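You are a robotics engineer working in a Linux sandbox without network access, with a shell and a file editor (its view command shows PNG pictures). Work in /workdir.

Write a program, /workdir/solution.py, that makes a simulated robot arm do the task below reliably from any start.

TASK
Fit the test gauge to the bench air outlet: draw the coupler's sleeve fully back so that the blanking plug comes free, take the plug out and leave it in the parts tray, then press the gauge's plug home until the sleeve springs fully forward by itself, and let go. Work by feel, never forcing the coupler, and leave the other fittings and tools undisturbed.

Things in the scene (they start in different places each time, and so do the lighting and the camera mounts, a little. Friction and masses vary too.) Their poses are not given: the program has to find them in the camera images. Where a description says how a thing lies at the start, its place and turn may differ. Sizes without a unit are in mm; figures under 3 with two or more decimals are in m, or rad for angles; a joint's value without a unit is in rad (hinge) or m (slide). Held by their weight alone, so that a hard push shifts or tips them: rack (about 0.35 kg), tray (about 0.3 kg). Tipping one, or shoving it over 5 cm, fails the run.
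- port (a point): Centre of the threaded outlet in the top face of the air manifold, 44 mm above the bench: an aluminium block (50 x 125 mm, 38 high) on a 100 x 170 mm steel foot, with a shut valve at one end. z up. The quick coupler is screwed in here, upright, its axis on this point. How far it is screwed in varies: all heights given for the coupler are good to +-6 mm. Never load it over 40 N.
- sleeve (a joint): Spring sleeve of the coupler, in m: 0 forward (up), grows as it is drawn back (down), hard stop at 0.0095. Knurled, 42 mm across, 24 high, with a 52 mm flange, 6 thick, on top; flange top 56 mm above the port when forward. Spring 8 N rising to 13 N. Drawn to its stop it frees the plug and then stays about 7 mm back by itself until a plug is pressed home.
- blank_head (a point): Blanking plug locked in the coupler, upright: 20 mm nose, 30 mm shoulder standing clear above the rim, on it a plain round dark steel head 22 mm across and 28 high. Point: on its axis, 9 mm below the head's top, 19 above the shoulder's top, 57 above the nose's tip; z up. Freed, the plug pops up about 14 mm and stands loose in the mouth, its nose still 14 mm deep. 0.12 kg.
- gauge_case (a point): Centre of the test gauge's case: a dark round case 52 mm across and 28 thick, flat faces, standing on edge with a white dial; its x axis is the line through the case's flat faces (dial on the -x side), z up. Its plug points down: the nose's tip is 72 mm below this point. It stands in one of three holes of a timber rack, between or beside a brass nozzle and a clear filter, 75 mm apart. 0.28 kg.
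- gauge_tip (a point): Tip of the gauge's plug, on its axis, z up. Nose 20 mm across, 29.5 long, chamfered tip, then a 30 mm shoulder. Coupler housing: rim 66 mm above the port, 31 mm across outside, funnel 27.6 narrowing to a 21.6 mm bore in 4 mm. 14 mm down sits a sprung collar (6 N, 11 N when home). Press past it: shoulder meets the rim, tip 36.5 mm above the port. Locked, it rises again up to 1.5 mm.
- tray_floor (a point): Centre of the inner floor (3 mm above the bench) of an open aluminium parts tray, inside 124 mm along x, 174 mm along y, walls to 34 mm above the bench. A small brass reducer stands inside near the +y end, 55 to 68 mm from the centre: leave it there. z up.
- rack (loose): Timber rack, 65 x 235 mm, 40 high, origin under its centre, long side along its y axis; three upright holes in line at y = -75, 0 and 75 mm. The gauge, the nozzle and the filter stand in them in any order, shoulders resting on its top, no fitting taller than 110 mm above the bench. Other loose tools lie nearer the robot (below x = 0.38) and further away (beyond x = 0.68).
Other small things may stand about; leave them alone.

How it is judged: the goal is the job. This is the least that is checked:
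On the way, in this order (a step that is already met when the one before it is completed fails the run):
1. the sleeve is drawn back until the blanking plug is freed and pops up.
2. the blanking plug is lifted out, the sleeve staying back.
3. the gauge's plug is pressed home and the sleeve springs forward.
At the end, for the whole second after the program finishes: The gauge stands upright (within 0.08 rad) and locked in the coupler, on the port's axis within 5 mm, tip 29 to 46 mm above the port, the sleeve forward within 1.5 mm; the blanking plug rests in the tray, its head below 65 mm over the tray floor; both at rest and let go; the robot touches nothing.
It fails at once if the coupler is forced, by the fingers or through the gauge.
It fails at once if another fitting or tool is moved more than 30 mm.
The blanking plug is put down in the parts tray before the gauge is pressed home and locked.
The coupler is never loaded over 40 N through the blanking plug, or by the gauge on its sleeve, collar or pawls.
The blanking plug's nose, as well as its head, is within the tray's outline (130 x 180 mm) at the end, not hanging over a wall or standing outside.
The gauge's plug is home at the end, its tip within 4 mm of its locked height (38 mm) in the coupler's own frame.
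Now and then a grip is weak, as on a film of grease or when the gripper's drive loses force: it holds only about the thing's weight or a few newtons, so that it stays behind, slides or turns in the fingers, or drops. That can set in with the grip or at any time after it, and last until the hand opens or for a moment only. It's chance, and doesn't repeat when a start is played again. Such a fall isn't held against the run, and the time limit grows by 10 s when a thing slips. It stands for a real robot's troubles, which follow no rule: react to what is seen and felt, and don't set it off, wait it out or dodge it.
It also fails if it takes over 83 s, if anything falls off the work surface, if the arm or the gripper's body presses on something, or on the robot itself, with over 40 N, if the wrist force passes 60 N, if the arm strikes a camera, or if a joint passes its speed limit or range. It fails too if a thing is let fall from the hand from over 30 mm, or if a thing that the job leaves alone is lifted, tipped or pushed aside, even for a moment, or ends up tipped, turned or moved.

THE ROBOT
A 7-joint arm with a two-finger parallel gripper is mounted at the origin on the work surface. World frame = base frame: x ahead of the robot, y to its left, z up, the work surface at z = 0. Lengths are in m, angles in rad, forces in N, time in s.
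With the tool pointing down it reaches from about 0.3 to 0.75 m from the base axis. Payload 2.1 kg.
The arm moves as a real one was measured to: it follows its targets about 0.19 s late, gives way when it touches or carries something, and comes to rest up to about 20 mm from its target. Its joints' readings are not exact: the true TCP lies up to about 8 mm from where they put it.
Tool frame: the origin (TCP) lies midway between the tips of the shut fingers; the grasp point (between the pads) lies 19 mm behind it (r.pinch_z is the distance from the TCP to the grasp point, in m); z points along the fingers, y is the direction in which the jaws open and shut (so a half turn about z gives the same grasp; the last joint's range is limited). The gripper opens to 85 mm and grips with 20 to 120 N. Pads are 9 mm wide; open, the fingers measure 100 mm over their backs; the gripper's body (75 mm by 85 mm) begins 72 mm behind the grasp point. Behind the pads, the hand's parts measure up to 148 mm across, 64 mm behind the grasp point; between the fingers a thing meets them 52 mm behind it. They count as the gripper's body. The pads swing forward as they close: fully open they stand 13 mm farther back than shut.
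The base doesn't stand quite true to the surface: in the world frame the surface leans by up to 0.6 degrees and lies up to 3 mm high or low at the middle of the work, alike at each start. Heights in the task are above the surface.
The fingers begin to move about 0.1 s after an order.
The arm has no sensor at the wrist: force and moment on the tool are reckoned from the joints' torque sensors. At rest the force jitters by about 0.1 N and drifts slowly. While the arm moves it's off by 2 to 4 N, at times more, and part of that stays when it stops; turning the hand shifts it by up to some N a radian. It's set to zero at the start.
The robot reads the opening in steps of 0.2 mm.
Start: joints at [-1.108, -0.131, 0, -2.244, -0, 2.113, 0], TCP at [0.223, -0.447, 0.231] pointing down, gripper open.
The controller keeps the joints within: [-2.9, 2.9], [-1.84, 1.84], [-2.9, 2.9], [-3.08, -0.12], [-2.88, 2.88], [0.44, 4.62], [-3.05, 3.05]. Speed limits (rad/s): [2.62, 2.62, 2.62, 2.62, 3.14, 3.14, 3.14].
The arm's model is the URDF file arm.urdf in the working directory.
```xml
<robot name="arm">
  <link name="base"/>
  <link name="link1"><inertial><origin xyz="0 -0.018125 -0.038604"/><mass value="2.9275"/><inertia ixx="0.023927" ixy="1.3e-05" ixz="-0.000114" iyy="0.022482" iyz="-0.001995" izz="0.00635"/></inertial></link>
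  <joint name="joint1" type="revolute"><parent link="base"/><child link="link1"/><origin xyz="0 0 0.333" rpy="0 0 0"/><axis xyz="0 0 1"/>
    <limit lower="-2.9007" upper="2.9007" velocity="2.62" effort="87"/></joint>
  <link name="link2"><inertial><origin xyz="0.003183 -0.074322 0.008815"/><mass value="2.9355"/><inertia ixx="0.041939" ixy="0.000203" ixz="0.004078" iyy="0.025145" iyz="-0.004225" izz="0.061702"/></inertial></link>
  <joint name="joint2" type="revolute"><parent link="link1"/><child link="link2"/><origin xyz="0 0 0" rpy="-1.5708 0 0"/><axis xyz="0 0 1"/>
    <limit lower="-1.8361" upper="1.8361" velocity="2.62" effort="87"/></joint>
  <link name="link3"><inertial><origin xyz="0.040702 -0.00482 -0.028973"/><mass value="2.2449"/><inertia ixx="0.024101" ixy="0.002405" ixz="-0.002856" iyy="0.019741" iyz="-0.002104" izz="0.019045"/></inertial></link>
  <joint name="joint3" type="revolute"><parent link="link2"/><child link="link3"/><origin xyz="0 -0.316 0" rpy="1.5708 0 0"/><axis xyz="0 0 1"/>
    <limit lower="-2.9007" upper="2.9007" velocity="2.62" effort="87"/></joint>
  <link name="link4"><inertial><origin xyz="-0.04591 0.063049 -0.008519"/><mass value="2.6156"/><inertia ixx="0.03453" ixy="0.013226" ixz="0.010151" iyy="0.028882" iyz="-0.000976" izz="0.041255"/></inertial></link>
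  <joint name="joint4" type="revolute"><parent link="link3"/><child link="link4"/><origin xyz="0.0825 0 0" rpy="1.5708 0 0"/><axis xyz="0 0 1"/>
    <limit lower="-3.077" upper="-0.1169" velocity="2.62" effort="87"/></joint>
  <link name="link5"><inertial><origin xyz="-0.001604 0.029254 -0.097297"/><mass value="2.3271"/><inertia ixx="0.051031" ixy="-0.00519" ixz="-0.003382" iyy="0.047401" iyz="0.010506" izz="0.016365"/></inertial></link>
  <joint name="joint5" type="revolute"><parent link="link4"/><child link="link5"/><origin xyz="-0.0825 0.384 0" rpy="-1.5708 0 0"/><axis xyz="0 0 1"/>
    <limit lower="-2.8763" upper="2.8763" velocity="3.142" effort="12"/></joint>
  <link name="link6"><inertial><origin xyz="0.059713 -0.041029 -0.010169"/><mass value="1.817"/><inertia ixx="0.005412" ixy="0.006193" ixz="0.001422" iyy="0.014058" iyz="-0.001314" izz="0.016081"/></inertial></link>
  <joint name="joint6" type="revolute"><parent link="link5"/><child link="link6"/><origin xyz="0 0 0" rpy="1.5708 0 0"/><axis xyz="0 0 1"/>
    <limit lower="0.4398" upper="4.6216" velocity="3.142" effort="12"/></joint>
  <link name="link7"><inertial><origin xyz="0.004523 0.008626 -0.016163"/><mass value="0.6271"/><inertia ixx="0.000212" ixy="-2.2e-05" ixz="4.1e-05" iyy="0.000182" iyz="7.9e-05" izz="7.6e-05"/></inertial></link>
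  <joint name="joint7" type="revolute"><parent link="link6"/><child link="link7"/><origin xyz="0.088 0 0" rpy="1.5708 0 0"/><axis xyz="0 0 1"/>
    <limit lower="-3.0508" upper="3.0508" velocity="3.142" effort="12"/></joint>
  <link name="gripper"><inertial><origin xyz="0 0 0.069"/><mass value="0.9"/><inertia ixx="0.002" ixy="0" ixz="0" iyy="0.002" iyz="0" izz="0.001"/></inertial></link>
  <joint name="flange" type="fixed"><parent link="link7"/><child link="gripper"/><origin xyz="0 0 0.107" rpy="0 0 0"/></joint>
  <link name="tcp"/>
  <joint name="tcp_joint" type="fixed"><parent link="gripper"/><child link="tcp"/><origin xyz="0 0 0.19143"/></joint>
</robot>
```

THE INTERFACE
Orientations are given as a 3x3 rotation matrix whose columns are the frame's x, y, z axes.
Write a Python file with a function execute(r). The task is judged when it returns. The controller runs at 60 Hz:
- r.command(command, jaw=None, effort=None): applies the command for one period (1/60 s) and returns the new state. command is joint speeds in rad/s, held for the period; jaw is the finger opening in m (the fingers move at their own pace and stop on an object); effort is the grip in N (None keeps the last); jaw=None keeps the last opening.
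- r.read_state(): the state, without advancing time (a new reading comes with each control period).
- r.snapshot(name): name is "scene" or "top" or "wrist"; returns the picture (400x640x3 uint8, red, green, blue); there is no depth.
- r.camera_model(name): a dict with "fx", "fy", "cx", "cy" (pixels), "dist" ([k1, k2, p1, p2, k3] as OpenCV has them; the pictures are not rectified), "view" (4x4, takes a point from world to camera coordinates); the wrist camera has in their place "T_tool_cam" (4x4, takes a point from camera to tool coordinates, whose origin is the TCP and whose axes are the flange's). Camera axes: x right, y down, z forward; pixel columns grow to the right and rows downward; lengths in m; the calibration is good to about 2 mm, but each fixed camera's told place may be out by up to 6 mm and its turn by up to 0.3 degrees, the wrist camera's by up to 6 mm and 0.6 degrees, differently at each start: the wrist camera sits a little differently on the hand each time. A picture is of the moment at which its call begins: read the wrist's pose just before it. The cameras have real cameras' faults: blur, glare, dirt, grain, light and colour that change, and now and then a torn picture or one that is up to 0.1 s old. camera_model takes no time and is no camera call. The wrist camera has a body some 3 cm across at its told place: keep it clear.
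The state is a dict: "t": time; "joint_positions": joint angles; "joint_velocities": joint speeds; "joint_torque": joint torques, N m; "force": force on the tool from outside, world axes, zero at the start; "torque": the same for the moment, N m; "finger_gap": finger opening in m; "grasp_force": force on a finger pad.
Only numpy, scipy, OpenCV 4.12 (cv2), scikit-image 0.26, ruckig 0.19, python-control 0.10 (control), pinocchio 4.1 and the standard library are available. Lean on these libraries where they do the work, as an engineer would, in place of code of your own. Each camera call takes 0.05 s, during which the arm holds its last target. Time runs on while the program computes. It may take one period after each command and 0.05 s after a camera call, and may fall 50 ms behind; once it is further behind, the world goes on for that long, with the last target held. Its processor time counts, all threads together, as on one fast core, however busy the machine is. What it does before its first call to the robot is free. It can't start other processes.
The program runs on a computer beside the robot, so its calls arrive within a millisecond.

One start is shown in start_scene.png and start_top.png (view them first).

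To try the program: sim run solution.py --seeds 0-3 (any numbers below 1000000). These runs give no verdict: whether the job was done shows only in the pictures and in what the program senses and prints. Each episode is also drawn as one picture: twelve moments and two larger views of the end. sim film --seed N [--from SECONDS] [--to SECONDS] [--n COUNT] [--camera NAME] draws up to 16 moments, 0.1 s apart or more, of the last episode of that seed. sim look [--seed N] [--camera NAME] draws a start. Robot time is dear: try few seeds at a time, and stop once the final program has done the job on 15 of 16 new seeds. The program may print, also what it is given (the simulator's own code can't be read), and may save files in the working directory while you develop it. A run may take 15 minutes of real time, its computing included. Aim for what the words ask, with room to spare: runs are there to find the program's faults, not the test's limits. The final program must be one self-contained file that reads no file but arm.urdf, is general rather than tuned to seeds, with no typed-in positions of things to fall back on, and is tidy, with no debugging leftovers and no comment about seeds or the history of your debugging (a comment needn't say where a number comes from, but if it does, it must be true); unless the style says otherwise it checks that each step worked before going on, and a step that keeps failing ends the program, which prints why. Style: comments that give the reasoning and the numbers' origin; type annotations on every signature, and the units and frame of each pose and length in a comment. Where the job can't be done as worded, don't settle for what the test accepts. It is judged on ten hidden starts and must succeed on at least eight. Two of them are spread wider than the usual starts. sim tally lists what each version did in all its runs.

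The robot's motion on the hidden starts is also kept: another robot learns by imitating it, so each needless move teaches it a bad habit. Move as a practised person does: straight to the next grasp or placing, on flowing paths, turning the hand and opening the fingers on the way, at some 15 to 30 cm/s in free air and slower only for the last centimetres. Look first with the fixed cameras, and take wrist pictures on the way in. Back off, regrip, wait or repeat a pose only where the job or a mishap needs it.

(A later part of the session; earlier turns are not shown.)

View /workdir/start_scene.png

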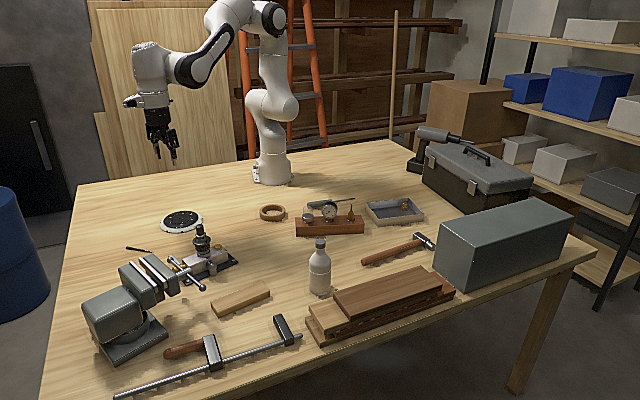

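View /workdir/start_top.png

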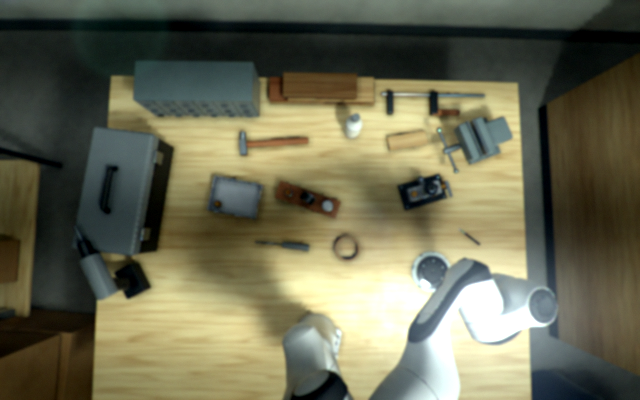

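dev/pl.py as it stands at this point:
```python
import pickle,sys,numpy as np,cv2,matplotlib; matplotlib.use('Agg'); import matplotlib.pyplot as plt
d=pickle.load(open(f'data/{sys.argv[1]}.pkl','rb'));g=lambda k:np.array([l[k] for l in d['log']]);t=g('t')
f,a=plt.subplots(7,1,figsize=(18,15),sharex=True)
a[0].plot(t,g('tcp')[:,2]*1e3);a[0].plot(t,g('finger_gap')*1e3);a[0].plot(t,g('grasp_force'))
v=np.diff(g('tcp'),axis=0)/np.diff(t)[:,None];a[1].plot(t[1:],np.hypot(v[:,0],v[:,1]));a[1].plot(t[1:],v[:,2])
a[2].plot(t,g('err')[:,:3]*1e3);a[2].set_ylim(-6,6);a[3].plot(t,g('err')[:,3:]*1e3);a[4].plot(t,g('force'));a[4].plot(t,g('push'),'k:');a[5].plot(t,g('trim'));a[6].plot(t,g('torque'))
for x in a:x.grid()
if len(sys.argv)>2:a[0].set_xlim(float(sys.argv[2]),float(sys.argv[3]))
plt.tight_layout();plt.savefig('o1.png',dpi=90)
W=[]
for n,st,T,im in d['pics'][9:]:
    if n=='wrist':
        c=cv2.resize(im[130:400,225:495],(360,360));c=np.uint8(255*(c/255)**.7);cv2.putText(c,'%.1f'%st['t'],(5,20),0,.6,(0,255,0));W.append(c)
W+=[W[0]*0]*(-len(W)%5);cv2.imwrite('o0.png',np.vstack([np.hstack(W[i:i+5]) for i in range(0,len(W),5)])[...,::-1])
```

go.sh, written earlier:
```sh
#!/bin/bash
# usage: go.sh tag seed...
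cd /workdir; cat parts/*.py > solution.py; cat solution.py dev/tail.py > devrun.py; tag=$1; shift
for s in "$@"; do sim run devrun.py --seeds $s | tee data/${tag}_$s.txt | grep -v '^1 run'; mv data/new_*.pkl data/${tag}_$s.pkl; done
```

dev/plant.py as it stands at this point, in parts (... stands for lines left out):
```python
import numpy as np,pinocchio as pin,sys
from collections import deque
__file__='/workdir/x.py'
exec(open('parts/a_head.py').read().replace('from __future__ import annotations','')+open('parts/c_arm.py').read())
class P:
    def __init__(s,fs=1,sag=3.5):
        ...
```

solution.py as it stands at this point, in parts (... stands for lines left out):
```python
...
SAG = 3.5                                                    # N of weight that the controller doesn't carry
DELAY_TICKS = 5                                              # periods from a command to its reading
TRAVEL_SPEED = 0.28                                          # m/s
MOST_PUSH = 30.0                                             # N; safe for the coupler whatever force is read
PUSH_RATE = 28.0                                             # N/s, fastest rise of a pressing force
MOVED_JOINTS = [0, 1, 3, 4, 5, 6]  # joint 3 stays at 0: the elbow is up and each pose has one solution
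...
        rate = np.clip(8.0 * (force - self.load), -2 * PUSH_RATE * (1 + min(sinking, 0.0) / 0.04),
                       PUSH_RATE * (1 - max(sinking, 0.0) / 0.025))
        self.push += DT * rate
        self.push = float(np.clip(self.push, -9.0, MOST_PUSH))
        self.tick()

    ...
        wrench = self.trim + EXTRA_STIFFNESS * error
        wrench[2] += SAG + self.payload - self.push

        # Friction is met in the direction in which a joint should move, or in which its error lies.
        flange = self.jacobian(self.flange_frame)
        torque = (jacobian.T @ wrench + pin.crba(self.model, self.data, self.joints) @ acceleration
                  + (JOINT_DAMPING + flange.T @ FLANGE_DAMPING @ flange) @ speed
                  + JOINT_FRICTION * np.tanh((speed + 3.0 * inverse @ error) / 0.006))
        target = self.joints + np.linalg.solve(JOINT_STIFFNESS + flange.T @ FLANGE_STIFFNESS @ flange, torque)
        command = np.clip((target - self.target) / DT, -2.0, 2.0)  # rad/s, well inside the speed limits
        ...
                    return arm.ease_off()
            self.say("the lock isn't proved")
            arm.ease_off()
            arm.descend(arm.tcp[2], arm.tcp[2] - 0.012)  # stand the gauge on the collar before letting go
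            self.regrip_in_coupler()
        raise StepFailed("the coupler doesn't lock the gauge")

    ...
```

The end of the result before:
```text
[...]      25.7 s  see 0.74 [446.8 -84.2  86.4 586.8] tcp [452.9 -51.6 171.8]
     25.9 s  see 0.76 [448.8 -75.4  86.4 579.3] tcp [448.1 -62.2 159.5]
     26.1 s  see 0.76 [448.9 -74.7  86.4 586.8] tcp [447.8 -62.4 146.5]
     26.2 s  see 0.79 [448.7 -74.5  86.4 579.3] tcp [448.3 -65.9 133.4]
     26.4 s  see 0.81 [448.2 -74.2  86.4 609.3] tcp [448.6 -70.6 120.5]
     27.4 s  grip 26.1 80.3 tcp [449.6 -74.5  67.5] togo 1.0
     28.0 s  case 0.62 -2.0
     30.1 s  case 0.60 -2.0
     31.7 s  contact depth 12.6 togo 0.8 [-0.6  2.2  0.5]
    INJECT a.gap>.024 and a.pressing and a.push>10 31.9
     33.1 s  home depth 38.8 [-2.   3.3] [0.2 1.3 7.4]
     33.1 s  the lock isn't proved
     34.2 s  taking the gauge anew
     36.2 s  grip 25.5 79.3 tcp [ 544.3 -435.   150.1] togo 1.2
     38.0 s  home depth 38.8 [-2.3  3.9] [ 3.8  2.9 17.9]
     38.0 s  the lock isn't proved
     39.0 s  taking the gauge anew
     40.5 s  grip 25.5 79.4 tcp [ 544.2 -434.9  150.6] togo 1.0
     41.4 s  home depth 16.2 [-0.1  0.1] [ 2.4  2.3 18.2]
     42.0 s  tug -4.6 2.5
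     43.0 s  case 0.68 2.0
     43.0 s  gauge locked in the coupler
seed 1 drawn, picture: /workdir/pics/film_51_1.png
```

```bash
cd /workdir; python dev/pl.py i_1 31 43; sim film --seed 1 --from 31.8 --to 42 --n 12 --camera wrist
```

View /workdir/o1.png

```text
picture: /workdir/pics/part_0_1.png
```

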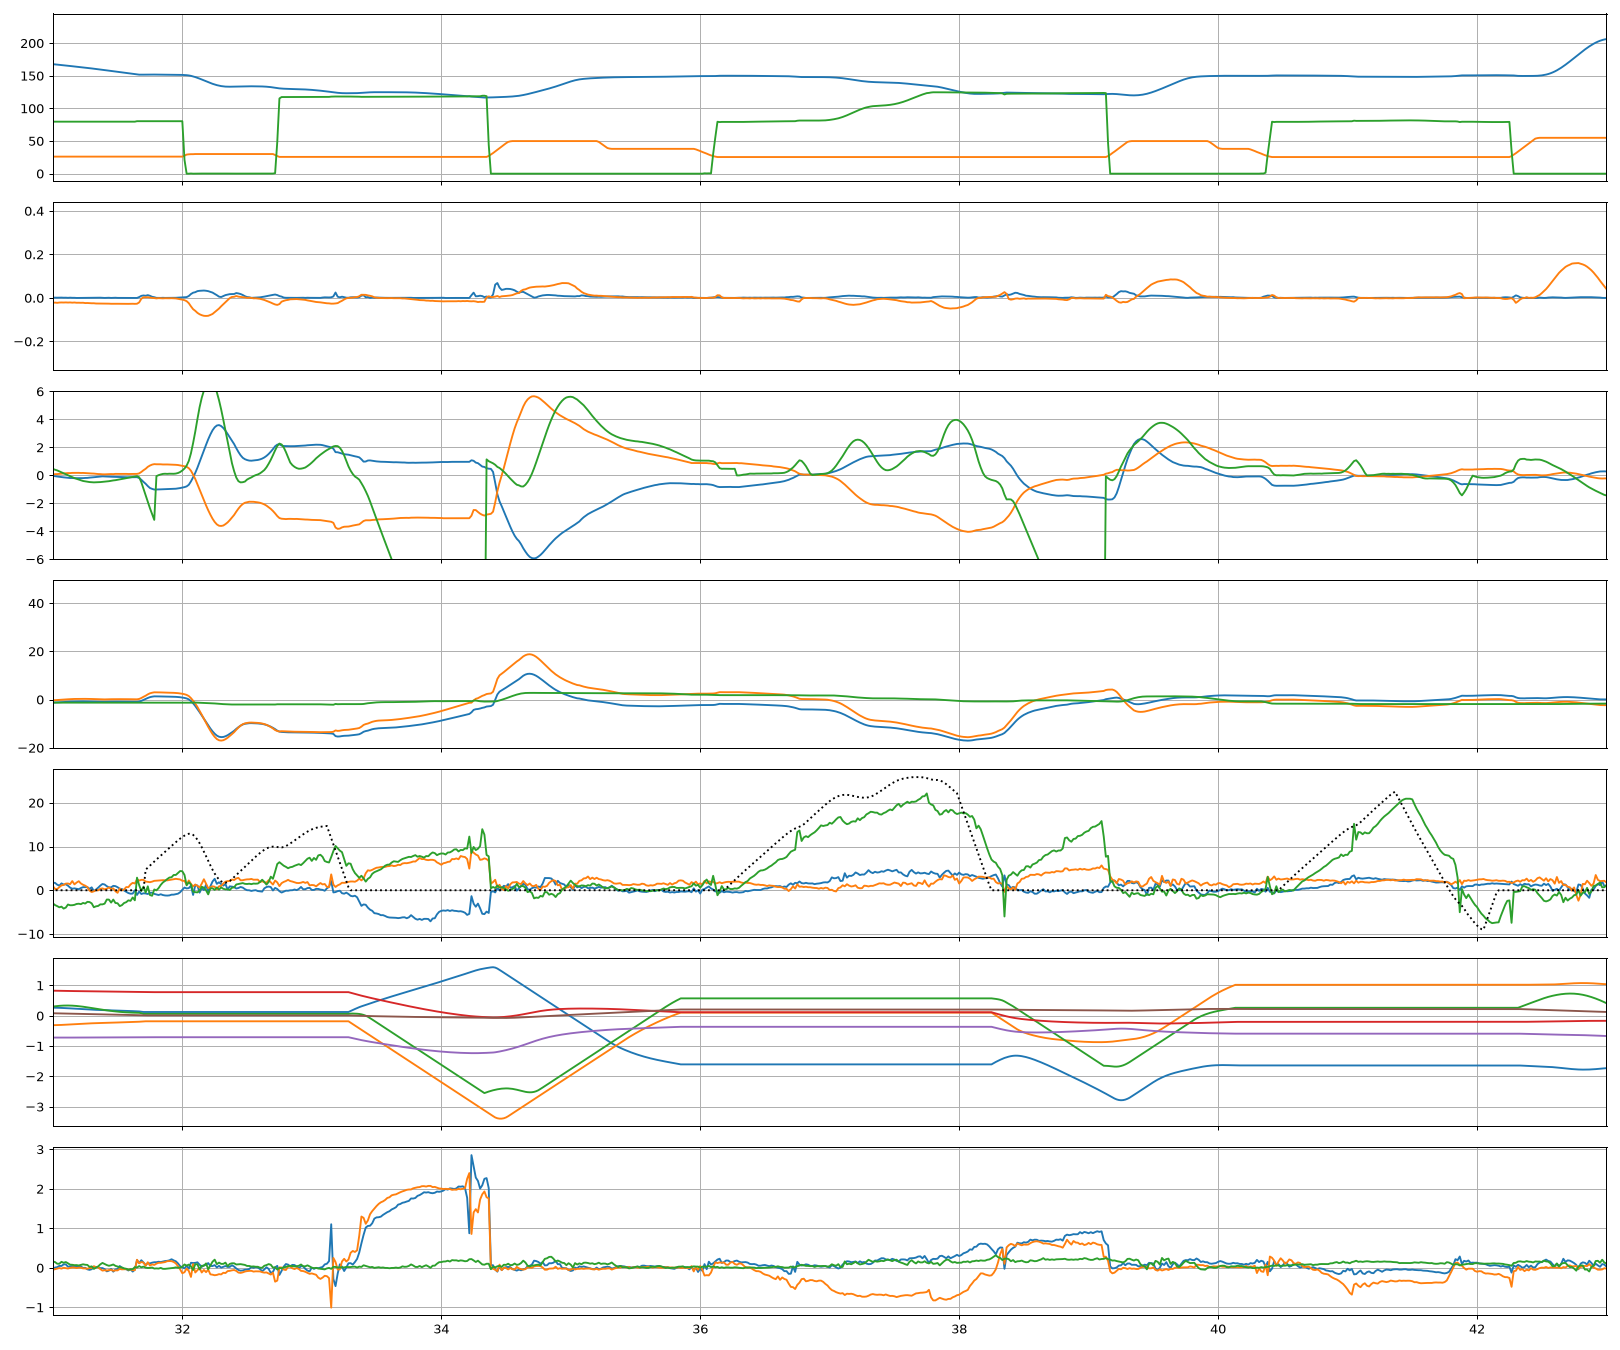

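```bash
cd /workdir; python - <<'E'
def rep(s,a,b):
    assert a in s,a
    return s.replace(a,b)
s=open('parts/d_task.py').read()
s=rep(s,"            arm.descend(arm.tcp[2], arm.tcp[2] - 0.012)  # stand the gauge on the collar before letting go\n","")
open('parts/d_task.py','w').write(s)
s=open('parts/c_arm.py').read()
s=rep(s,"        # Friction is met in the direction in which a joint should move, or in which its error lies.\n","""        # Each joint's friction is met in the direction in which it should move, correct its error, or press.
        intent = speed + inverse @ (3.0 * error - [0, 0, 0.002 * self.push, 0, 0, 0])
""")
s=rep(s,"np.tanh((speed + 3.0 * inverse @ error) / 0.006)","np.tanh(intent / 0.006)")
s=rep(s,"MOST_PUSH = 30.0","MOST_PUSH = 26.0")
s=rep(s,"np.clip(self.push, -9.0, MOST_PUSH)","np.clip(self.push, -7.0, MOST_PUSH)")
open('parts/c_arm.py','w').write(s)
E
./go.sh c 110 111 112 113 114 115 | grep -v " see \| cal \|printed\|drawn,\|flange"; python dev/pl.py c_110; cat solution.py
```

View /workdir/o1.png

```text
seed 110: ran (25.35 s, 0.3 s of it while the program computed)
  peaks (forces smoothed over 0.04 s; joint_speed as a share of its limit): {'wrist_N': 19.85, 'joint_speed': 0.29}
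      6.7 s  sleeve drawn back 9.9 mm to its stop
      8.1 s  grip 19.2 50.2 tcp [536.7 201.  144.1] togo 1.1
      8.8 s  the blanking plug slipped
      9.4 s  grip 19.0 51.6 tcp [535.5 201.  144.3] togo 0.5
     12.8 s  felt 2.2 grasp 52.5
     12.9 s  blanking plug left in the tray
     16.4 s  grip 26.3 79.5 tcp [ 486.  -261.5   66. ] togo 1.1
     17.0 s  case 0.64 -5.0
     19.4 s  case 0.57 -2.0
     21.1 s  contact depth 14.2 togo 0.5 [-2.9 -3.4  1.9]
     22.4 s  home depth 29.4 [-0.4 -0.9] [-2.7 -0.7 15.8]
     22.9 s  tug -4.0 2.4
     23.9 s  case 0.66 2.0
     23.9 s  gauge locked in the coupler
seed 111: ran (26.01 s, 0.42 s of it while the program computed)
  peaks (forces smoothed over 0.04 s; joint_speed as a share of its limit): {'wrist_N': 20.97, 'joint_speed': 0.31}
      7.5 s  sleeve drawn back 10.0 mm to its stop
      8.9 s  grip 19.2 50.1 tcp [505.2 357.8 141.3] togo 1.0
     13.1 s  felt 1.8 grasp 52.0
     13.3 s  blanking plug left in the tray
     16.6 s  grip 26.3 80.0 tcp [ 517.3 -320.    65.6] togo 1.0
     17.1 s  case 0.65 -1.0
     20.4 s  case 0.61 0.0
     22.0 s  contact depth 14.6 togo 0.2 [ 0.4 -2.   2.7]
     23.1 s  home depth 29.8 [-0.5 -0.8] [ 1.3 -0.7 16.4]
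     23.6 s  tug -4.7 2.5
     24.7 s  case 0.77 4.0
     24.7 s  gauge locked in the coupler
seed 112: ran (22.9 s, 0.35 s of it while the program computed)
  peaks (forces smoothed over 0.04 s; joint_speed as a share of its limit): {'wrist_N': 20.29, 'joint_speed': 0.32}
      5.4 s  sleeve drawn back 9.8 mm to its stop
      6.8 s  grip 19.2 50.2 tcp [ 462.6 -182.3  146.6] togo 1.0
     10.1 s  felt 2.7 grasp 50.8
     10.3 s  blanking plug left in the tray
     13.9 s  grip 26.3 80.7 tcp [555.2 333.9  66.4] togo 0.6
     14.5 s  case 0.64 0.0
     17.2 s  case 0.56 0.0
     18.8 s  contact depth 16.6 togo 0.7 [ 1.  -0.4  2.5]
     19.9 s  home depth 31.7 [0.2 1. ] [ 0.2  0.3 16.7]
     20.4 s  tug -4.2 2.2
     21.5 s  case 0.86 0.0
     21.5 s  gauge locked in the coupler
seed 113: ran (24.18 s, 0.3 s of it while the program computed)
  peaks (forces smoothed over 0.04 s; joint_speed as a share of its limit): {'wrist_N': 18.94, 'joint_speed': 0.33}
      5.1 s  sleeve drawn back 9.9 mm to its stop
      6.2 s  grip 19.2 50.2 tcp [ 451.3 -418.2  143.5] togo 1.4
     11.6 s  felt 5.3 grasp 50.6
     11.7 s  blanking plug left in the tray
     15.9 s  grip 26.1 80.5 tcp [508.4 -76.4  69. ] togo 0.8
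     16.5 s  case 0.61 -4.0
     18.5 s  case 0.52 -3.0
     20.0 s  contact depth 11.2 togo 0.6 [-1.9  0.5  3. ]
     21.2 s  home depth 26.7 [0.4 0.6] [-0.5 -0.4 16.8]
     21.8 s  tug -4.2 2.4
     22.8 s  case 0.76 2.0
     22.8 s  gauge locked in the coupler
seed 114: ran (27.44 s, 0.34 s of it while the program computed)
  peaks (forces smoothed over 0.04 s; joint_speed as a share of its limit): {'wrist_N': 22.82, 'joint_speed': 0.37}
      7.2 s  sleeve drawn back 7.6 mm to its stop
      8.3 s  grip 18.6 49.6 tcp [591.2 340.4 150.5] togo 0.9
     12.8 s  felt 10.4 grasp 50.1
     13.0 s  blanking plug left in the tray
     16.6 s  grip 26.3 80.1 tcp [447.  -50.3  63.5] togo 1.0
     17.1 s  case 0.64 0.0
     19.4 s  case 0.59 1.0
     21.1 s  contact depth 20.3 togo 1.5 [-3.   2.1 -0.9]
     21.7 s  home depth 21.1 [-1.7  0.4] [-3.   2.6 14. ]
     22.4 s  the lock isn't proved
     22.5 s  taking the gauge anew
     23.2 s  grip 26.1 79.1 tcp [590.9 339.5 159.4] togo 0.3
     24.0 s  home depth 16.0 [-0.4 -0.5] [-1.5  0.1 20.4]
     24.6 s  tug -4.8 1.8
     25.6 s  case 0.17 -24.0
     25.8 s  case 0.17 -24.0
     25.9 s  case 0.18 -24.0
     26.1 s  gauge locked in the coupler
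seed 115: ran (23.52 s, 0.21 s of it while the program computed)
  peaks (forces smoothed over 0.04 s; joint_speed as a share of its limit): {'wrist_N': 22.21, 'joint_speed': 0.34}
      5.8 s  sleeve drawn back 10.2 mm to its stop
      6.9 s  grip 19.2 50.4 tcp [ 600.4 -286.9  142.2] togo 1.4
     11.5 s  felt 4.7 grasp 50.9
     11.7 s  blanking plug left in the tray
     15.5 s  grip 26.1 79.4 tcp [449.9 -13.4  68.2] togo 1.3
     16.1 s  case 0.59 -1.0
     18.0 s  case 0.56 -2.0
     19.5 s  contact depth 12.0 togo 0.9 [1.3 0.3 2. ]
     20.6 s  home depth 27.3 [ 0.5 -0.2] [ 1.  -0.4 16.3]
     21.1 s  tug -4.5 2.3
     22.2 s  case 0.74 2.0
     22.2 s  gauge locked in the coupler
"""Fit the test gauge to the bench air outlet.

The fixed cameras find the manifold, the rack and the tray; the wrist camera, calibrated against the
fingertips, sharpens each grasp on the way in; every contact is made by feel.

Units are m, rad, N and s. "World" is the base frame as the joint readings give it. "Tool" has its origin at
the TCP, z along the fingers and y along the jaws. "Yaw" is the world heading of the tool's x axis.
"""
from __future__ import annotations

from collections import deque
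from dataclasses import dataclass
from typing import Any, Callable, Sequence

import cv2
import numpy as np
import pinocchio as pin
import ruckig

Array = np.ndarray
cv2.setNumThreads(1)  # all threads' time is charged, so more of them gain nothing

# Sizes from the task's description, m.
FLANGE_HEIGHT = 0.100     # sleeve's flange above the bench: port 44 + 56
SLEEVE_TRAVEL = 0.0095
RIM = 0.010               # coupler's rim above the flange: 66 - 56
CASE_HEIGHT = 0.0825      # case's centre above the bench, in the rack: 40 - 29.5 + 72
CASE_TO_TIP = 0.072
NOSE = 0.0295
TRAY_FLOOR = 0.003


class StepFailed(Exception):
    """A step that could not be made to work; the message says why."""


class Slipped(Exception):
    """The fingers have closed on nothing while they should be holding something."""


# ------------------------------------------------------------------------------------------------- vision
# A "place" is an array (x, y, z, yaw) in m and rad, in the frame that the view was built for.

class View:
    """A picture, and the means to look up points of one frame (world or tool) in it."""

    def __init__(self, picture: Array, model: dict[str, Any], frame_to_camera: Array) -> None:
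        self.model, self.transform = model, np.asarray(frame_to_camera, np.float32)
        self.eye = -self.transform[:3, :3].T @ self.transform[:3, 3]  # the camera's position, m
        self.picture = cv2.GaussianBlur(picture.astype(np.float32), (5, 5), 0.8)  # takes out the grain
        self.grey = self.picture @ np.float32([0.7, 0.3, 0.0])  # mostly red, in which timber is brightest

    def pixels(self, points: Array) -> Array:
        """Pixel (column, row) of each point (m). Written out because cv2.projectPoints is 20 times slower."""
        camera = points.astype(np.float32).reshape(-1, 3) @ self.transform[:3, :3].T + self.transform[:3, 3]
        x, y = camera[:, 0] / camera[:, 2], camera[:, 1] / camera[:, 2]
        k1, k2, p1, p2, k3 = map(float, self.model["dist"])
        r2 = x * x + y * y
        gain = 1 + r2 * (k1 + r2 * (k2 + r2 * k3)) + 2 * (p1 * y + p2 * x)
        column = float(self.model["fx"]) * (x * gain + p2 * r2) + float(self.model["cx"])
        row = float(self.model["fy"]) * (y * gain + p1 * r2) + float(self.model["cy"])
        return np.stack([column, row], -1).reshape(*points.shape[:-1], 2)

    def colours(self, points: Array) -> Array:
        """Red, green and blue at a 2-D array of points (m)."""
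        return sample(self.picture, self.pixels(points))


def sample(image: Array, pixels: Array) -> Array:
    """An image's values at a 2-D array of (column, row) positions."""
    return cv2.remap(image, pixels, None, cv2.INTER_LINEAR, borderMode=cv2.BORDER_REPLICATE)


@dataclass(frozen=True)
class Box:
    """A rectangular thing as the fixed cameras see it."""
    width: float                        # m, along its x
    length: float                       # m, along its y
    near: float                         # m, height of its outline on the sides that face a camera
    far: float                          # m, the same on the other sides
    tint: tuple[float, float, float]    # weights of log red, green, blue that set it off from the pale bench


MANIFOLD = Box(0.100, 0.170, 0.006, 0.006, (-1.0, 0.0, 0.2))  # the foot: dark and grey
RACK = Box(0.065, 0.235, 0.0, 0.040, (1.2, -2.0, 0.3))         # dark and red
TRAY = Box(0.130, 0.180, 0.034, 0.034, (-1.6, 0.0, 1.6))       # grey inside its rim, be it light or dark
CELL = 0.004                                                   # m, about a pixel of the top camera
MARGIN = 36                                                    # cells, more than any box's half diagonal
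# The band of bench between the two rows of loose tools, as wide as the arm reaches (m, world).
SEARCH_X, SEARCH_Y = np.arange(0.34, 0.70, CELL), np.arange(-0.54, 0.54, CELL)
SEARCH_YAW = np.radians(np.arange(-90, 90, 5))


def box_scores(view: View, box: Box) -> Array:
    """How well the box's outline (at most 1) fits the picture, over SEARCH_YAW x SEARCH_X x SEARCH_Y."""
    rows, columns = len(SEARCH_X), len(SEARCH_Y)
    x, y = np.meshgrid(SEARCH_X[0] + CELL * np.arange(-MARGIN, rows + MARGIN),
                       SEARCH_Y[0] + CELL * np.arange(-MARGIN, columns + MARGIN), indexing="ij")
    slopes = []
    for z in (box.near, box.far):
        tint = np.log(view.colours(np.dstack([x, y, np.full_like(x, z)])) + 4) @ np.float32(box.tint)
        along_x, along_y = cv2.Sobel(tint, -1, 0, 1), cv2.Sobel(tint, -1, 1, 0)
        # Scaled by the contrast nearby, an edge counts alike in glare and in shadow.
        size = np.hypot(along_x, along_y)
        size += 0.5 * cv2.blur(size, (15, 15)) + 0.05
        slopes.append((along_x / size, along_y / size))
    to_eye_x, to_eye_y = np.float32(view.eye[0] - x), np.float32(view.eye[1] - y)
    scores = np.zeros((len(SEARCH_YAW), rows, columns), np.float32)
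    for score, yaw in zip(scores, SEARCH_YAW):
        for side in range(4):
            nx, ny = float(np.cos(yaw + side * np.pi / 2)), float(np.sin(yaw + side * np.pi / 2))
            depth, span = (box.length, box.width) if side % 2 else (box.width, box.length)
            near, far = (-nx * along_x - ny * along_y for along_x, along_y in slopes)
            edge = np.where(nx * to_eye_x + ny * to_eye_y > 0, near, far)
            edge *= np.abs(edge)  # squared, so that only edges square to the side count
            for along in np.linspace(-0.44, 0.44, 10) * span:
                i = MARGIN + round((nx * depth / 2 - ny * along) / CELL)
                j = MARGIN + round((ny * depth / 2 + nx * along) / CELL)
                score += edge[i:i + rows, j:j + columns]
    return scores / 40


def box_candidates(top: View, scene: View, box: Box) -> list[tuple[float, Array]]:
    """The three best (score, place) of a box, in the world, from both fixed cameras."""
    # The cameras' calibrations can disagree by some 12 mm, more of it from the slanting scene view, so
    # that view's score is spread out by three cells.
    slanting = np.array([cv2.dilate(s, np.ones((7, 7))) + 0.3 * s for s in box_scores(scene, box)])
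    scores = box_scores(top, box) + slanting / 1.3
    found = []
    for _ in range(3):
        k, i, j = np.unravel_index(scores.argmax(), scores.shape)
        found.append((float(scores[k, i, j]) / 2, np.array([SEARCH_X[i], SEARCH_Y[j], 0.0, SEARCH_YAW[k]])))
        scores[:, max(i - 20, 0):i + 20, max(j - 20, 0):j + 20] = -1
    return found


def placed(points: Array, places: Array) -> Array:
    """A thing's own points (N x 3, m) at each of K places: K x N x 3."""
    x, y, z, yaw = np.atleast_2d(places).astype(np.float32).T[:, :, None]
    px, py, pz = np.atleast_2d(points).astype(np.float32).T
    cos, sin = np.cos(yaw), np.sin(yaw)
    return np.stack([x + cos * px - sin * py, y + sin * px + cos * py, z + pz], -1)


def lattice(*axes: Sequence[float]) -> Array:
    """All combinations of the axes' values, one to a row."""
    return np.stack(np.meshgrid(*axes, indexing="ij"), -1).reshape(-1, len(axes))


# An outline is an N x 2 x 3 array in a thing's own frame (m): points on its edges, and at each the unit
# vector that crosses the edge from its dark side to its light side.

def line(start: Sequence[float], end: Sequence[float], to_light: Sequence[float], count: int) -> Array:
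    """Outline of a straight edge."""
    return np.stack([np.linspace(start, end, count), np.tile(to_light, (count, 1))], 1)


def arc(radius: float, z: float, angles: Array, outside_light: bool) -> Array:
    """Outline of part of a level circle round the z axis."""
    outward = np.c_[np.cos(angles), np.sin(angles), np.zeros_like(angles)]
    return np.stack([radius * outward + [0, 0, z], outward if outside_light else -outward], 1)


def outline_scores(view: View, outline: Array, places: Array, reach: float) -> Array:
    """Mean contrast across the outline at each place, between points `reach` m to either side of it."""
    edge, to_light = outline[:, 0], outline[:, 1]
    light, dark = (sample(view.grey, view.pixels(placed(edge + s * reach * to_light, places))) for s in (1, -1))
    # One scale for all points: a ratio point by point would draw blurred edges towards their dark side.
    contrast = (light - dark) / (light.mean() + dark.mean() + 1)
    return np.mean(contrast / np.sqrt(np.abs(contrast) + 0.05), axis=1)  # the root keeps glints from ruling


def agreement(view: View, outline: Array, place: Array) -> float:
    """Share (-1 to 1) of the outline along which the picture has an edge of that direction, however faint."""
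    edge, to_light = outline[:, 0], outline[:, 1]
    pixels = view.pixels(placed(edge, place))[0]
    across = view.pixels(placed(edge + 0.001 * to_light, place))[0] - pixels
    across /= np.linalg.norm(across, axis=1, keepdims=True)
    along = across[:, ::-1] * np.float32([-1, 1])
    probes = pixels + 2 * np.stack([across, -across, along, -along])
    grey = sample(view.grey, probes)
    step, drift = grey[0] - grey[1], grey[2] - grey[3]
    return float(np.mean(step * np.abs(step) / (step**2 + 3 * drift**2 + 4)))  # 4: grain of two grey levels


def fit_outline(view: View, outline: Array, guess: Array, spread: float, turn: float = 0.0,
                free_z: bool = False) -> tuple[float, Array]:
    """Best (score, place) within about `spread` m sideways and `turn` rad of a guess, coarse to fine."""
    offsets = np.arange(-spread, spread + 1e-6, 0.003 if turn else 0.002)
    shifts = lattice(offsets, offsets, [0.0], np.arange(-turn, turn + 1e-6, 0.2))
    places = guess + shifts[np.hypot(shifts[:, 0], shifts[:, 1]) < 1.1 * spread]
    best = places[outline_scores(view, outline[::2], places, 0.002).argmax()]
    # Per mm sideways, 3 mm in depth or 0.05 rad of turn move the outline about as much.
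    moves = lattice([-1.0, 0, 1], [-1, 0, 1], [-3, 0, 3] if free_z else [0], [-50, 0, 50] if turn or free_z else [0])
< truncated lines 287-826 >
...raw the held thing straight up by `clear` m and go on rising; False if it is stuck.

        If the grip gives way meanwhile, the thing is set back while it is still over its seat.
        """
        arm = self.arm
        start, arm.tare, arm.payload = arm.tcp[2], float(arm.force[2]) - weight, weight
        arm.go_height(CARRY_HEIGHT, 0.09)
        arm.run(lambda: arm.tcp[2] > start + clear or arm.load < -9.0 or arm.faded, 3.0)
        weak = arm.faded or (arm.tcp[2] > start + clear and has_slid())
        if weak or arm.tcp[2] <= start + clear:
            arm.least_gap = 0.0
            arm.height.hold([arm.tcp[2]])
            arm.wait(0.2)
            arm.descend(start, start + 0.002, 0.05)
            self.open_to(0.048)
            if weak:
                raise Slipped
            return False
        arm.go_height(CARRY_HEIGHT)
        return True

    def rise(self, z: float, clear: float) -> None:
        """Start up to TCP height `z` and return on passing `clear` (m), from where the hand may travel."""
        self.arm.go_height(z, 0.25)
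        self.arm.run(lambda: self.arm.tcp[2] > clear, 3.0)

    def gauge_yaw(self, place: Array) -> float:
        """Of the two yaws that put the jaws across the case's faces, the nearer one that joint 7 allows."""
        present = self.arm.goal[2]
        yaw = present + wrap_half_turn(place[3] - np.pi / 2 - present)
        # Joint 7 is the bearing less the yaw; of its 3.05 rad, 0.5 are kept for the gauge's own turn.
        joint = np.arctan2(place[1], place[0]) - yaw
        return yaw + np.pi * np.sign(joint) if abs(joint) > 2.55 else yaw

    # ---- the steps

    def draw_sleeve(self) -> None:
        """Stand the fingertips on the flange, either side of the plug, and press the sleeve to its stop."""
        arm = self.arm
        yaw = self.gauge_yaw(self.layout.holes[0])  # turned for the gauge now, the hand needn't turn later
        for _ in range(TRIES):
            sightings = self.home_in(fit_coupler, SEEN, self.flange, yaw, self.flange[2] + 0.055, False)
            if sightings:
                arm.go_level(np.median([place[:2] for place, _ in sightings], axis=0))
                arm.jaw = SLEEVE_GAP
                # The flange's height is good to 6 mm and the TCP's to 8.
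                touched = arm.descend(FLANGE_HEIGHT + 0.002, FLANGE_HEIGHT - 0.025, 0.1)
                top = arm.tcp[2]
                stopped = touched and top < FLANGE_HEIGHT + 0.015 and arm.press_to_stop(PRESS_FORCE, top - 0.015, 3.0)
                stop = arm.tcp[2]
                arm.ease_off()
                # A sleeve that is already back has 2.5 mm left to go; the rim or the shoulder has none.
                if stopped and top - stop > 0.0015:
                    # With the height known by touch, each line of sight gives the place anew.
                    z = stop + SLEEVE_PAD_BACK + SLEEVE_TRAVEL
                    points = [eye + (place[:3] - eye) * (z - eye[2]) / (place[2] - eye[2]) for place, eye in sightings]
                    self.flange = np.r_[np.median(points, axis=0), 0.0]
                    self.say(f"sleeve drawn back {1e3 * (top - stop):.1f} mm to its stop")
                    return
            self.say("the sleeve wasn't reached: looking again")
            self.rise(0.22, 0.17)
            arm.jaw = 0.085
            arm.run(lambda: arm.height.done, 2.0)
        raise StepFailed("the sleeve could not be drawn back")

    def take_plug(self) -> bool:
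        """Slide the fingers up to the freed plug's head and lift it out; False if it is still locked."""
        arm = self.arm
        grasp = self.flange[2] + PLUG_GRASP
        if arm.tcp[2] > grasp + 0.005:  # after a slip the hand comes from above, and the plug may stand askew
            arm.go_level(self.flange[:2])
            arm.run(lambda: arm.to_go < 0.003, 8.0)
            arm.descend(grasp, grasp + 0.002, 0.06)
            grasp = max(grasp, arm.tcp[2])
        arm.go_height(grasp, 0.12)
        arm.run(lambda: arm.tcp[2] > self.flange[2], 2.0)
        arm.go_level(self.flange[:2])
        arm.run(lambda: arm.height.done, 3.0)
        self.missed = not self.grip(0.022, 50.0)
        if self.missed:
            raise Slipped
        self.hang = arm.tcp[2] - (self.flange[2] + PLUG_TIP)
        # The nose is 14 mm deep; by 32 mm a plug that stays behind has also left the pads.
        return self.lift(PLUG_WEIGHT, 0.032)

    def put_plug_in_tray(self) -> None:
        """Carry the plug to the tray, set it on the floor by feel, and let go."""
        arm, spot = self.arm, self.layout.spot
        arm.go_level(spot[:2])
        arm.run(lambda: arm.to_go < 0.05, 8.0)
        expected = self.bench + spot[2] + self.hang
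        # A plug that slid in the fingers touches up to 23 mm early; a wall would be met 31 mm early.
        if not arm.descend(expected + 0.002, expected - 0.015) or arm.tcp[2] > expected + 0.028:
            raise StepFailed("the tray's floor isn't where it was seen")
        felt = arm.tcp[2] - self.hang - spot[2]
        if abs(felt) < 0.008:
            self.bench = felt
        self.open_to(0.045)
        self.say("blanking plug left in the tray")
        self.rise(0.175, 0.095)  # the plug stands 69 mm high

    def find_fallen_plug(self) -> Array | None:
        """Where (m, world x and y) the plug lies, by what has changed in the fixed views; None if nowhere."""
        arm = self.arm
        arm.jaw = 0.06
        self.rise(0.23, 0.17)
        arm.go_level(self.lookout[:2], self.lookout[2])
        arm.run(lambda: arm.level.done, 8.0)
        emptied = self.flange[:3] + np.outer([0.01, 0.04], [0, 0, 1])  # where the plug stood is a change too
        return find_change(self.first_views, [self.fixed_view("top"), self.fixed_view("scene")], emptied)

    def fetch_fallen_plug(self, xy: Array) -> None:
        """Pick up the plug that lies at `xy` (m, world) and lay it in the tray, unless it is there already."""
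        arm, tray = self.arm, self.layout.tray
        in_tray = pin.rpy.rpyToMatrix(0.0, 0.0, -tray[3])[:2, :2] @ (xy - tray[:2])
        if np.all(np.abs(in_tray) < [TRAY.width / 2, TRAY.length / 2]):
            self.say("the blanking plug fell into the tray")
            return
        sightings = self.home_in(fit_lying_plug, SEEN, np.r_[xy, 0.014, 0.0], -np.pi / 2, 0.13, True)
        if not sightings:
            raise Slipped
        arm.go_level(sightings[-1][0][:2])
        arm.jaw = 0.04
        arm.descend(0.005, -0.008, 0.12)  # the fingertips find what the plug lies on
        self.hang = 0.003
        arm.go_height(arm.tcp[2] + self.hang, 0.05)
        if not self.grip(0.022, 50.0) or not self.lift(PLUG_WEIGHT, 0.02):
            raise Slipped
        arm.run(lambda: arm.tcp[2] > 0.12, 2.0)
        self.put_plug_in_tray()

    def clear_coupler(self) -> None:
        """Free the blanking plug and move it to the tray."""
        arm = self.arm
        self.draw_sleeve()
        fallen = False
        for _ in range(TRIES + 1):
            try:
                xy = self.find_fallen_plug() if fallen else None
                if xy is not None:
                    return self.fetch_fallen_plug(xy)
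                if self.take_plug():
                    return self.put_plug_in_tray()
                self.say("the blanking plug is still locked")
                arm.jaw = 0.085
                self.rise(0.22, 0.2)
                self.draw_sleeve()
            except Slipped:
                # Over the coupler it has likely stayed in the mouth, unless the fingers just found that empty.
                fallen = self.missed or np.linalg.norm(arm.tcp[:2] - self.flange[:2]) > 0.01
                self.say("the blanking plug " + ("is lost" if fallen else "slipped"))
                if not fallen:
                    arm.go_level(self.flange[:2])
                self.open_to(0.045)
        raise StepFailed("the blanking plug could not be brought to the tray")

    def take_gauge(self) -> None:
        """Grip the case across its flat faces and lift it out of the rack."""
        arm = self.arm
        arm.jaw = 0.07
        for hole in self.layout.holes:
            guess = hole + [0.0, 0.0, self.bench, 0.0]
            sightings = self.home_in(fit_case, SEEN_CLEARLY, guess, self.gauge_yaw(guess), guess[2] + 0.015, True)
            if sightings:
                break
            self.rise(0.175, 0.15)
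        else:
            raise StepFailed("no gauge stands in the rack")
        case = np.median([place for place, _ in sightings], axis=0)
        self.layout.holes = [np.r_[case[:2], CASE_HEIGHT, case[3]]]
        arm.go_level(case[:2])
        arm.jaw = 0.048
        arm.go_height(case[2] - self.robot.pinch_z, 0.1)
        arm.run(lambda: arm.height.done, 2.0)
        if not self.grip(0.028, 80.0):
            raise Slipped
        self.hang = arm.tcp[2] - (case[2] - CASE_TO_TIP)
        if not self.lift(GAUGE_WEIGHT, NOSE, lambda: self.check_hang() > 0):
            raise Slipped
        arm.run(lambda: arm.tcp[2] > 0.15, 2.0)  # the tip is above the neighbours by the time it reaches them

    def tip_depth(self) -> float:
        """How far (m) the held gauge's tip is below the coupler's rim."""
        return float(self.flange[2] + RIM - (self.arm.tcp[2] - self.hang))

    def check_hang(self) -> float:
        """Look whether the gauge has slid in the fingers, and allow for it; returns the slide (m, downward)."""
        expected = self.arm.tcp[2] - self.hang + CASE_TO_TIP
        height = self.case_height(self.arm.tcp[:2], expected)
        slide = 0.0 if height is None or abs(expected - height) < SLIDE_SEEN else expected - height
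        self.hang += slide
        return slide

    def regrip_in_coupler(self) -> None:
        """Take the gauge anew at its centre while it stands in the coupler's mouth."""
        arm = self.arm
        self.say("taking the gauge anew")
        self.open_to(0.05)
        self.hang = CASE_TO_TIP - self.robot.pinch_z
        arm.go_level(self.flange[:2])
        arm.go_height(self.flange[2] + RIM - 0.014 + self.hang, 0.08)  # it rests on the collar, 14 mm down
        arm.run(lambda: arm.height.done, 2.0)
        if not self.grip(0.028, 80.0):
            raise Slipped
        arm.tare = float(arm.force[2])

    def enter_coupler(self) -> None:
        """Bring the gauge's nose into the bore, down to the collar."""
        arm = self.arm
        arm.go_level(self.flange[:2])
        arm.run(lambda: arm.to_go < 0.008, 8.0)
        slid = bool(self.check_hang())
        # The funnel forgives 4 mm. A miss is likeliest along the tool's x, in which the gauge can swing.
        for dx, dy in ((0, 0), (5, 0), (-5, 0), (0, 4), (0, -4), (10, 0), (-10, 0), (15, 0), (-15, 0)):
            arm.go_level(placed([dx * 1e-3, dy * 1e-3, 0.0], np.r_[self.flange[:3], arm.goal[2]])[0, 0, :2])
            arm.run(lambda: arm.to_go < 0.003, 1.0)
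            rim = self.flange[2] + RIM + self.hang  # TCP height at which the tip is level with the rim
            arm.descend(rim - 0.003, rim - 0.020, 0.1)
            if self.tip_depth() < 0.008:
                arm.press_to_stop(9.0, rim - 0.012, 1.0)  # lightly, for the funnel to steer the nose in
                arm.ease_off()
                slid |= bool(self.check_hang())  # a weak grip yields on the rim, which feels like going in
            if self.tip_depth() >= 0.008:
                if slid or arm.faded:
                    self.regrip_in_coupler()
                return
            self.say("the nose met the rim: trying beside it")
            self.rise(self.flange[2] + RIM + self.hang + 0.012, self.flange[2] + RIM + self.hang + 0.008)
        raise StepFailed("the gauge's plug doesn't go into the coupler")

    def press_home(self) -> None:
        """Press the plug past the collar until its shoulder meets the rim, then tug to prove the lock."""
        arm = self.arm
        for attempt in range(TRIES):
            # Sinking 9 mm past home, more than the heights can be out, means that the fingers are sliding.
            stopped = arm.press_to_stop(PRESS_FORCE, arm.tcp[2] + self.tip_depth() - NOSE - 0.009, 3.0)
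            bottom = arm.tcp[2]
            # A stop well short of home is a jam, unless the gauge was taken anew when it was already locked.
            stopped = stopped and (attempt > 0 or self.tip_depth() > NOSE - 0.010)
            # Locked, it rises 1.5 mm and then holds; unlocked, the collar pushes it up by 15.
            for _ in range(round(1.5 / DT) if stopped else 0):
                arm.press(-6.0)
                if arm.tcp[2] > bottom + 0.006:
                    break
                if arm.load < -4.0:
                    return arm.ease_off()
            self.say("the lock isn't proved")
            arm.ease_off()
            self.regrip_in_coupler()
        raise StepFailed("the coupler doesn't lock the gauge")

    def fit_gauge(self) -> None:
        """Move the gauge from the rack into the coupler, and withdraw."""
        arm = self.arm
        in_coupler = False
        for _ in range(TRIES + 1):
            try:
                if in_coupler:
                    self.regrip_in_coupler()
                else:
                    self.take_gauge()
                    self.enter_coupler()
                self.press_home()
                break
            except Slipped:
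                self.say("the gauge slipped")
                # It is only taken up again where it still stands upright: in its hole or in the coupler.
                seats = [self.layout.holes[0][:2], self.flange[:2]]
                seat = min(seats, key=lambda xy: np.linalg.norm(xy - arm.tcp[:2]))
                if np.linalg.norm(seat - arm.tcp[:2]) > 0.03:
                    raise StepFailed("the gauge fell on the way, and can't be stood up again") from None
                in_coupler = seat is seats[1]
                arm.go_level(seat)
                self.open_to(0.06)
                self.rise(max(arm.tcp[2], 0.15), 0.14)
                if in_coupler and self.case_height(seat, self.flange[2] + RIM - 0.014 + CASE_TO_TIP) is None:
                    raise StepFailed("the gauge fell beside the coupler, and can't be stood up again") from None
        else:
            raise StepFailed("the gauge keeps slipping")
        self.open_to(0.055)
        self.rise(self.flange[2] + 0.105, self.flange[2] + 0.1)  # 25 mm above the case
        arm.run(lambda: arm.height.done, 1.0)
        self.say("gauge locked in the coupler")


def wrap_half_turn(angle: float) -> float:
    """The angle (rad) brought within a quarter turn of zero by half turns, which leave a grasp the same."""
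    return (angle + np.pi / 2) % np.pi - np.pi / 2


def execute(r: Any) -> None:
    """Do the task; a step that keeps failing ends it with the reason."""
    try:
        job = Job(r)
        job.clear_coupler()
        job.fit_gauge()
    except StepFailed as reason:
        print(f"Stopped: {reason}")
```

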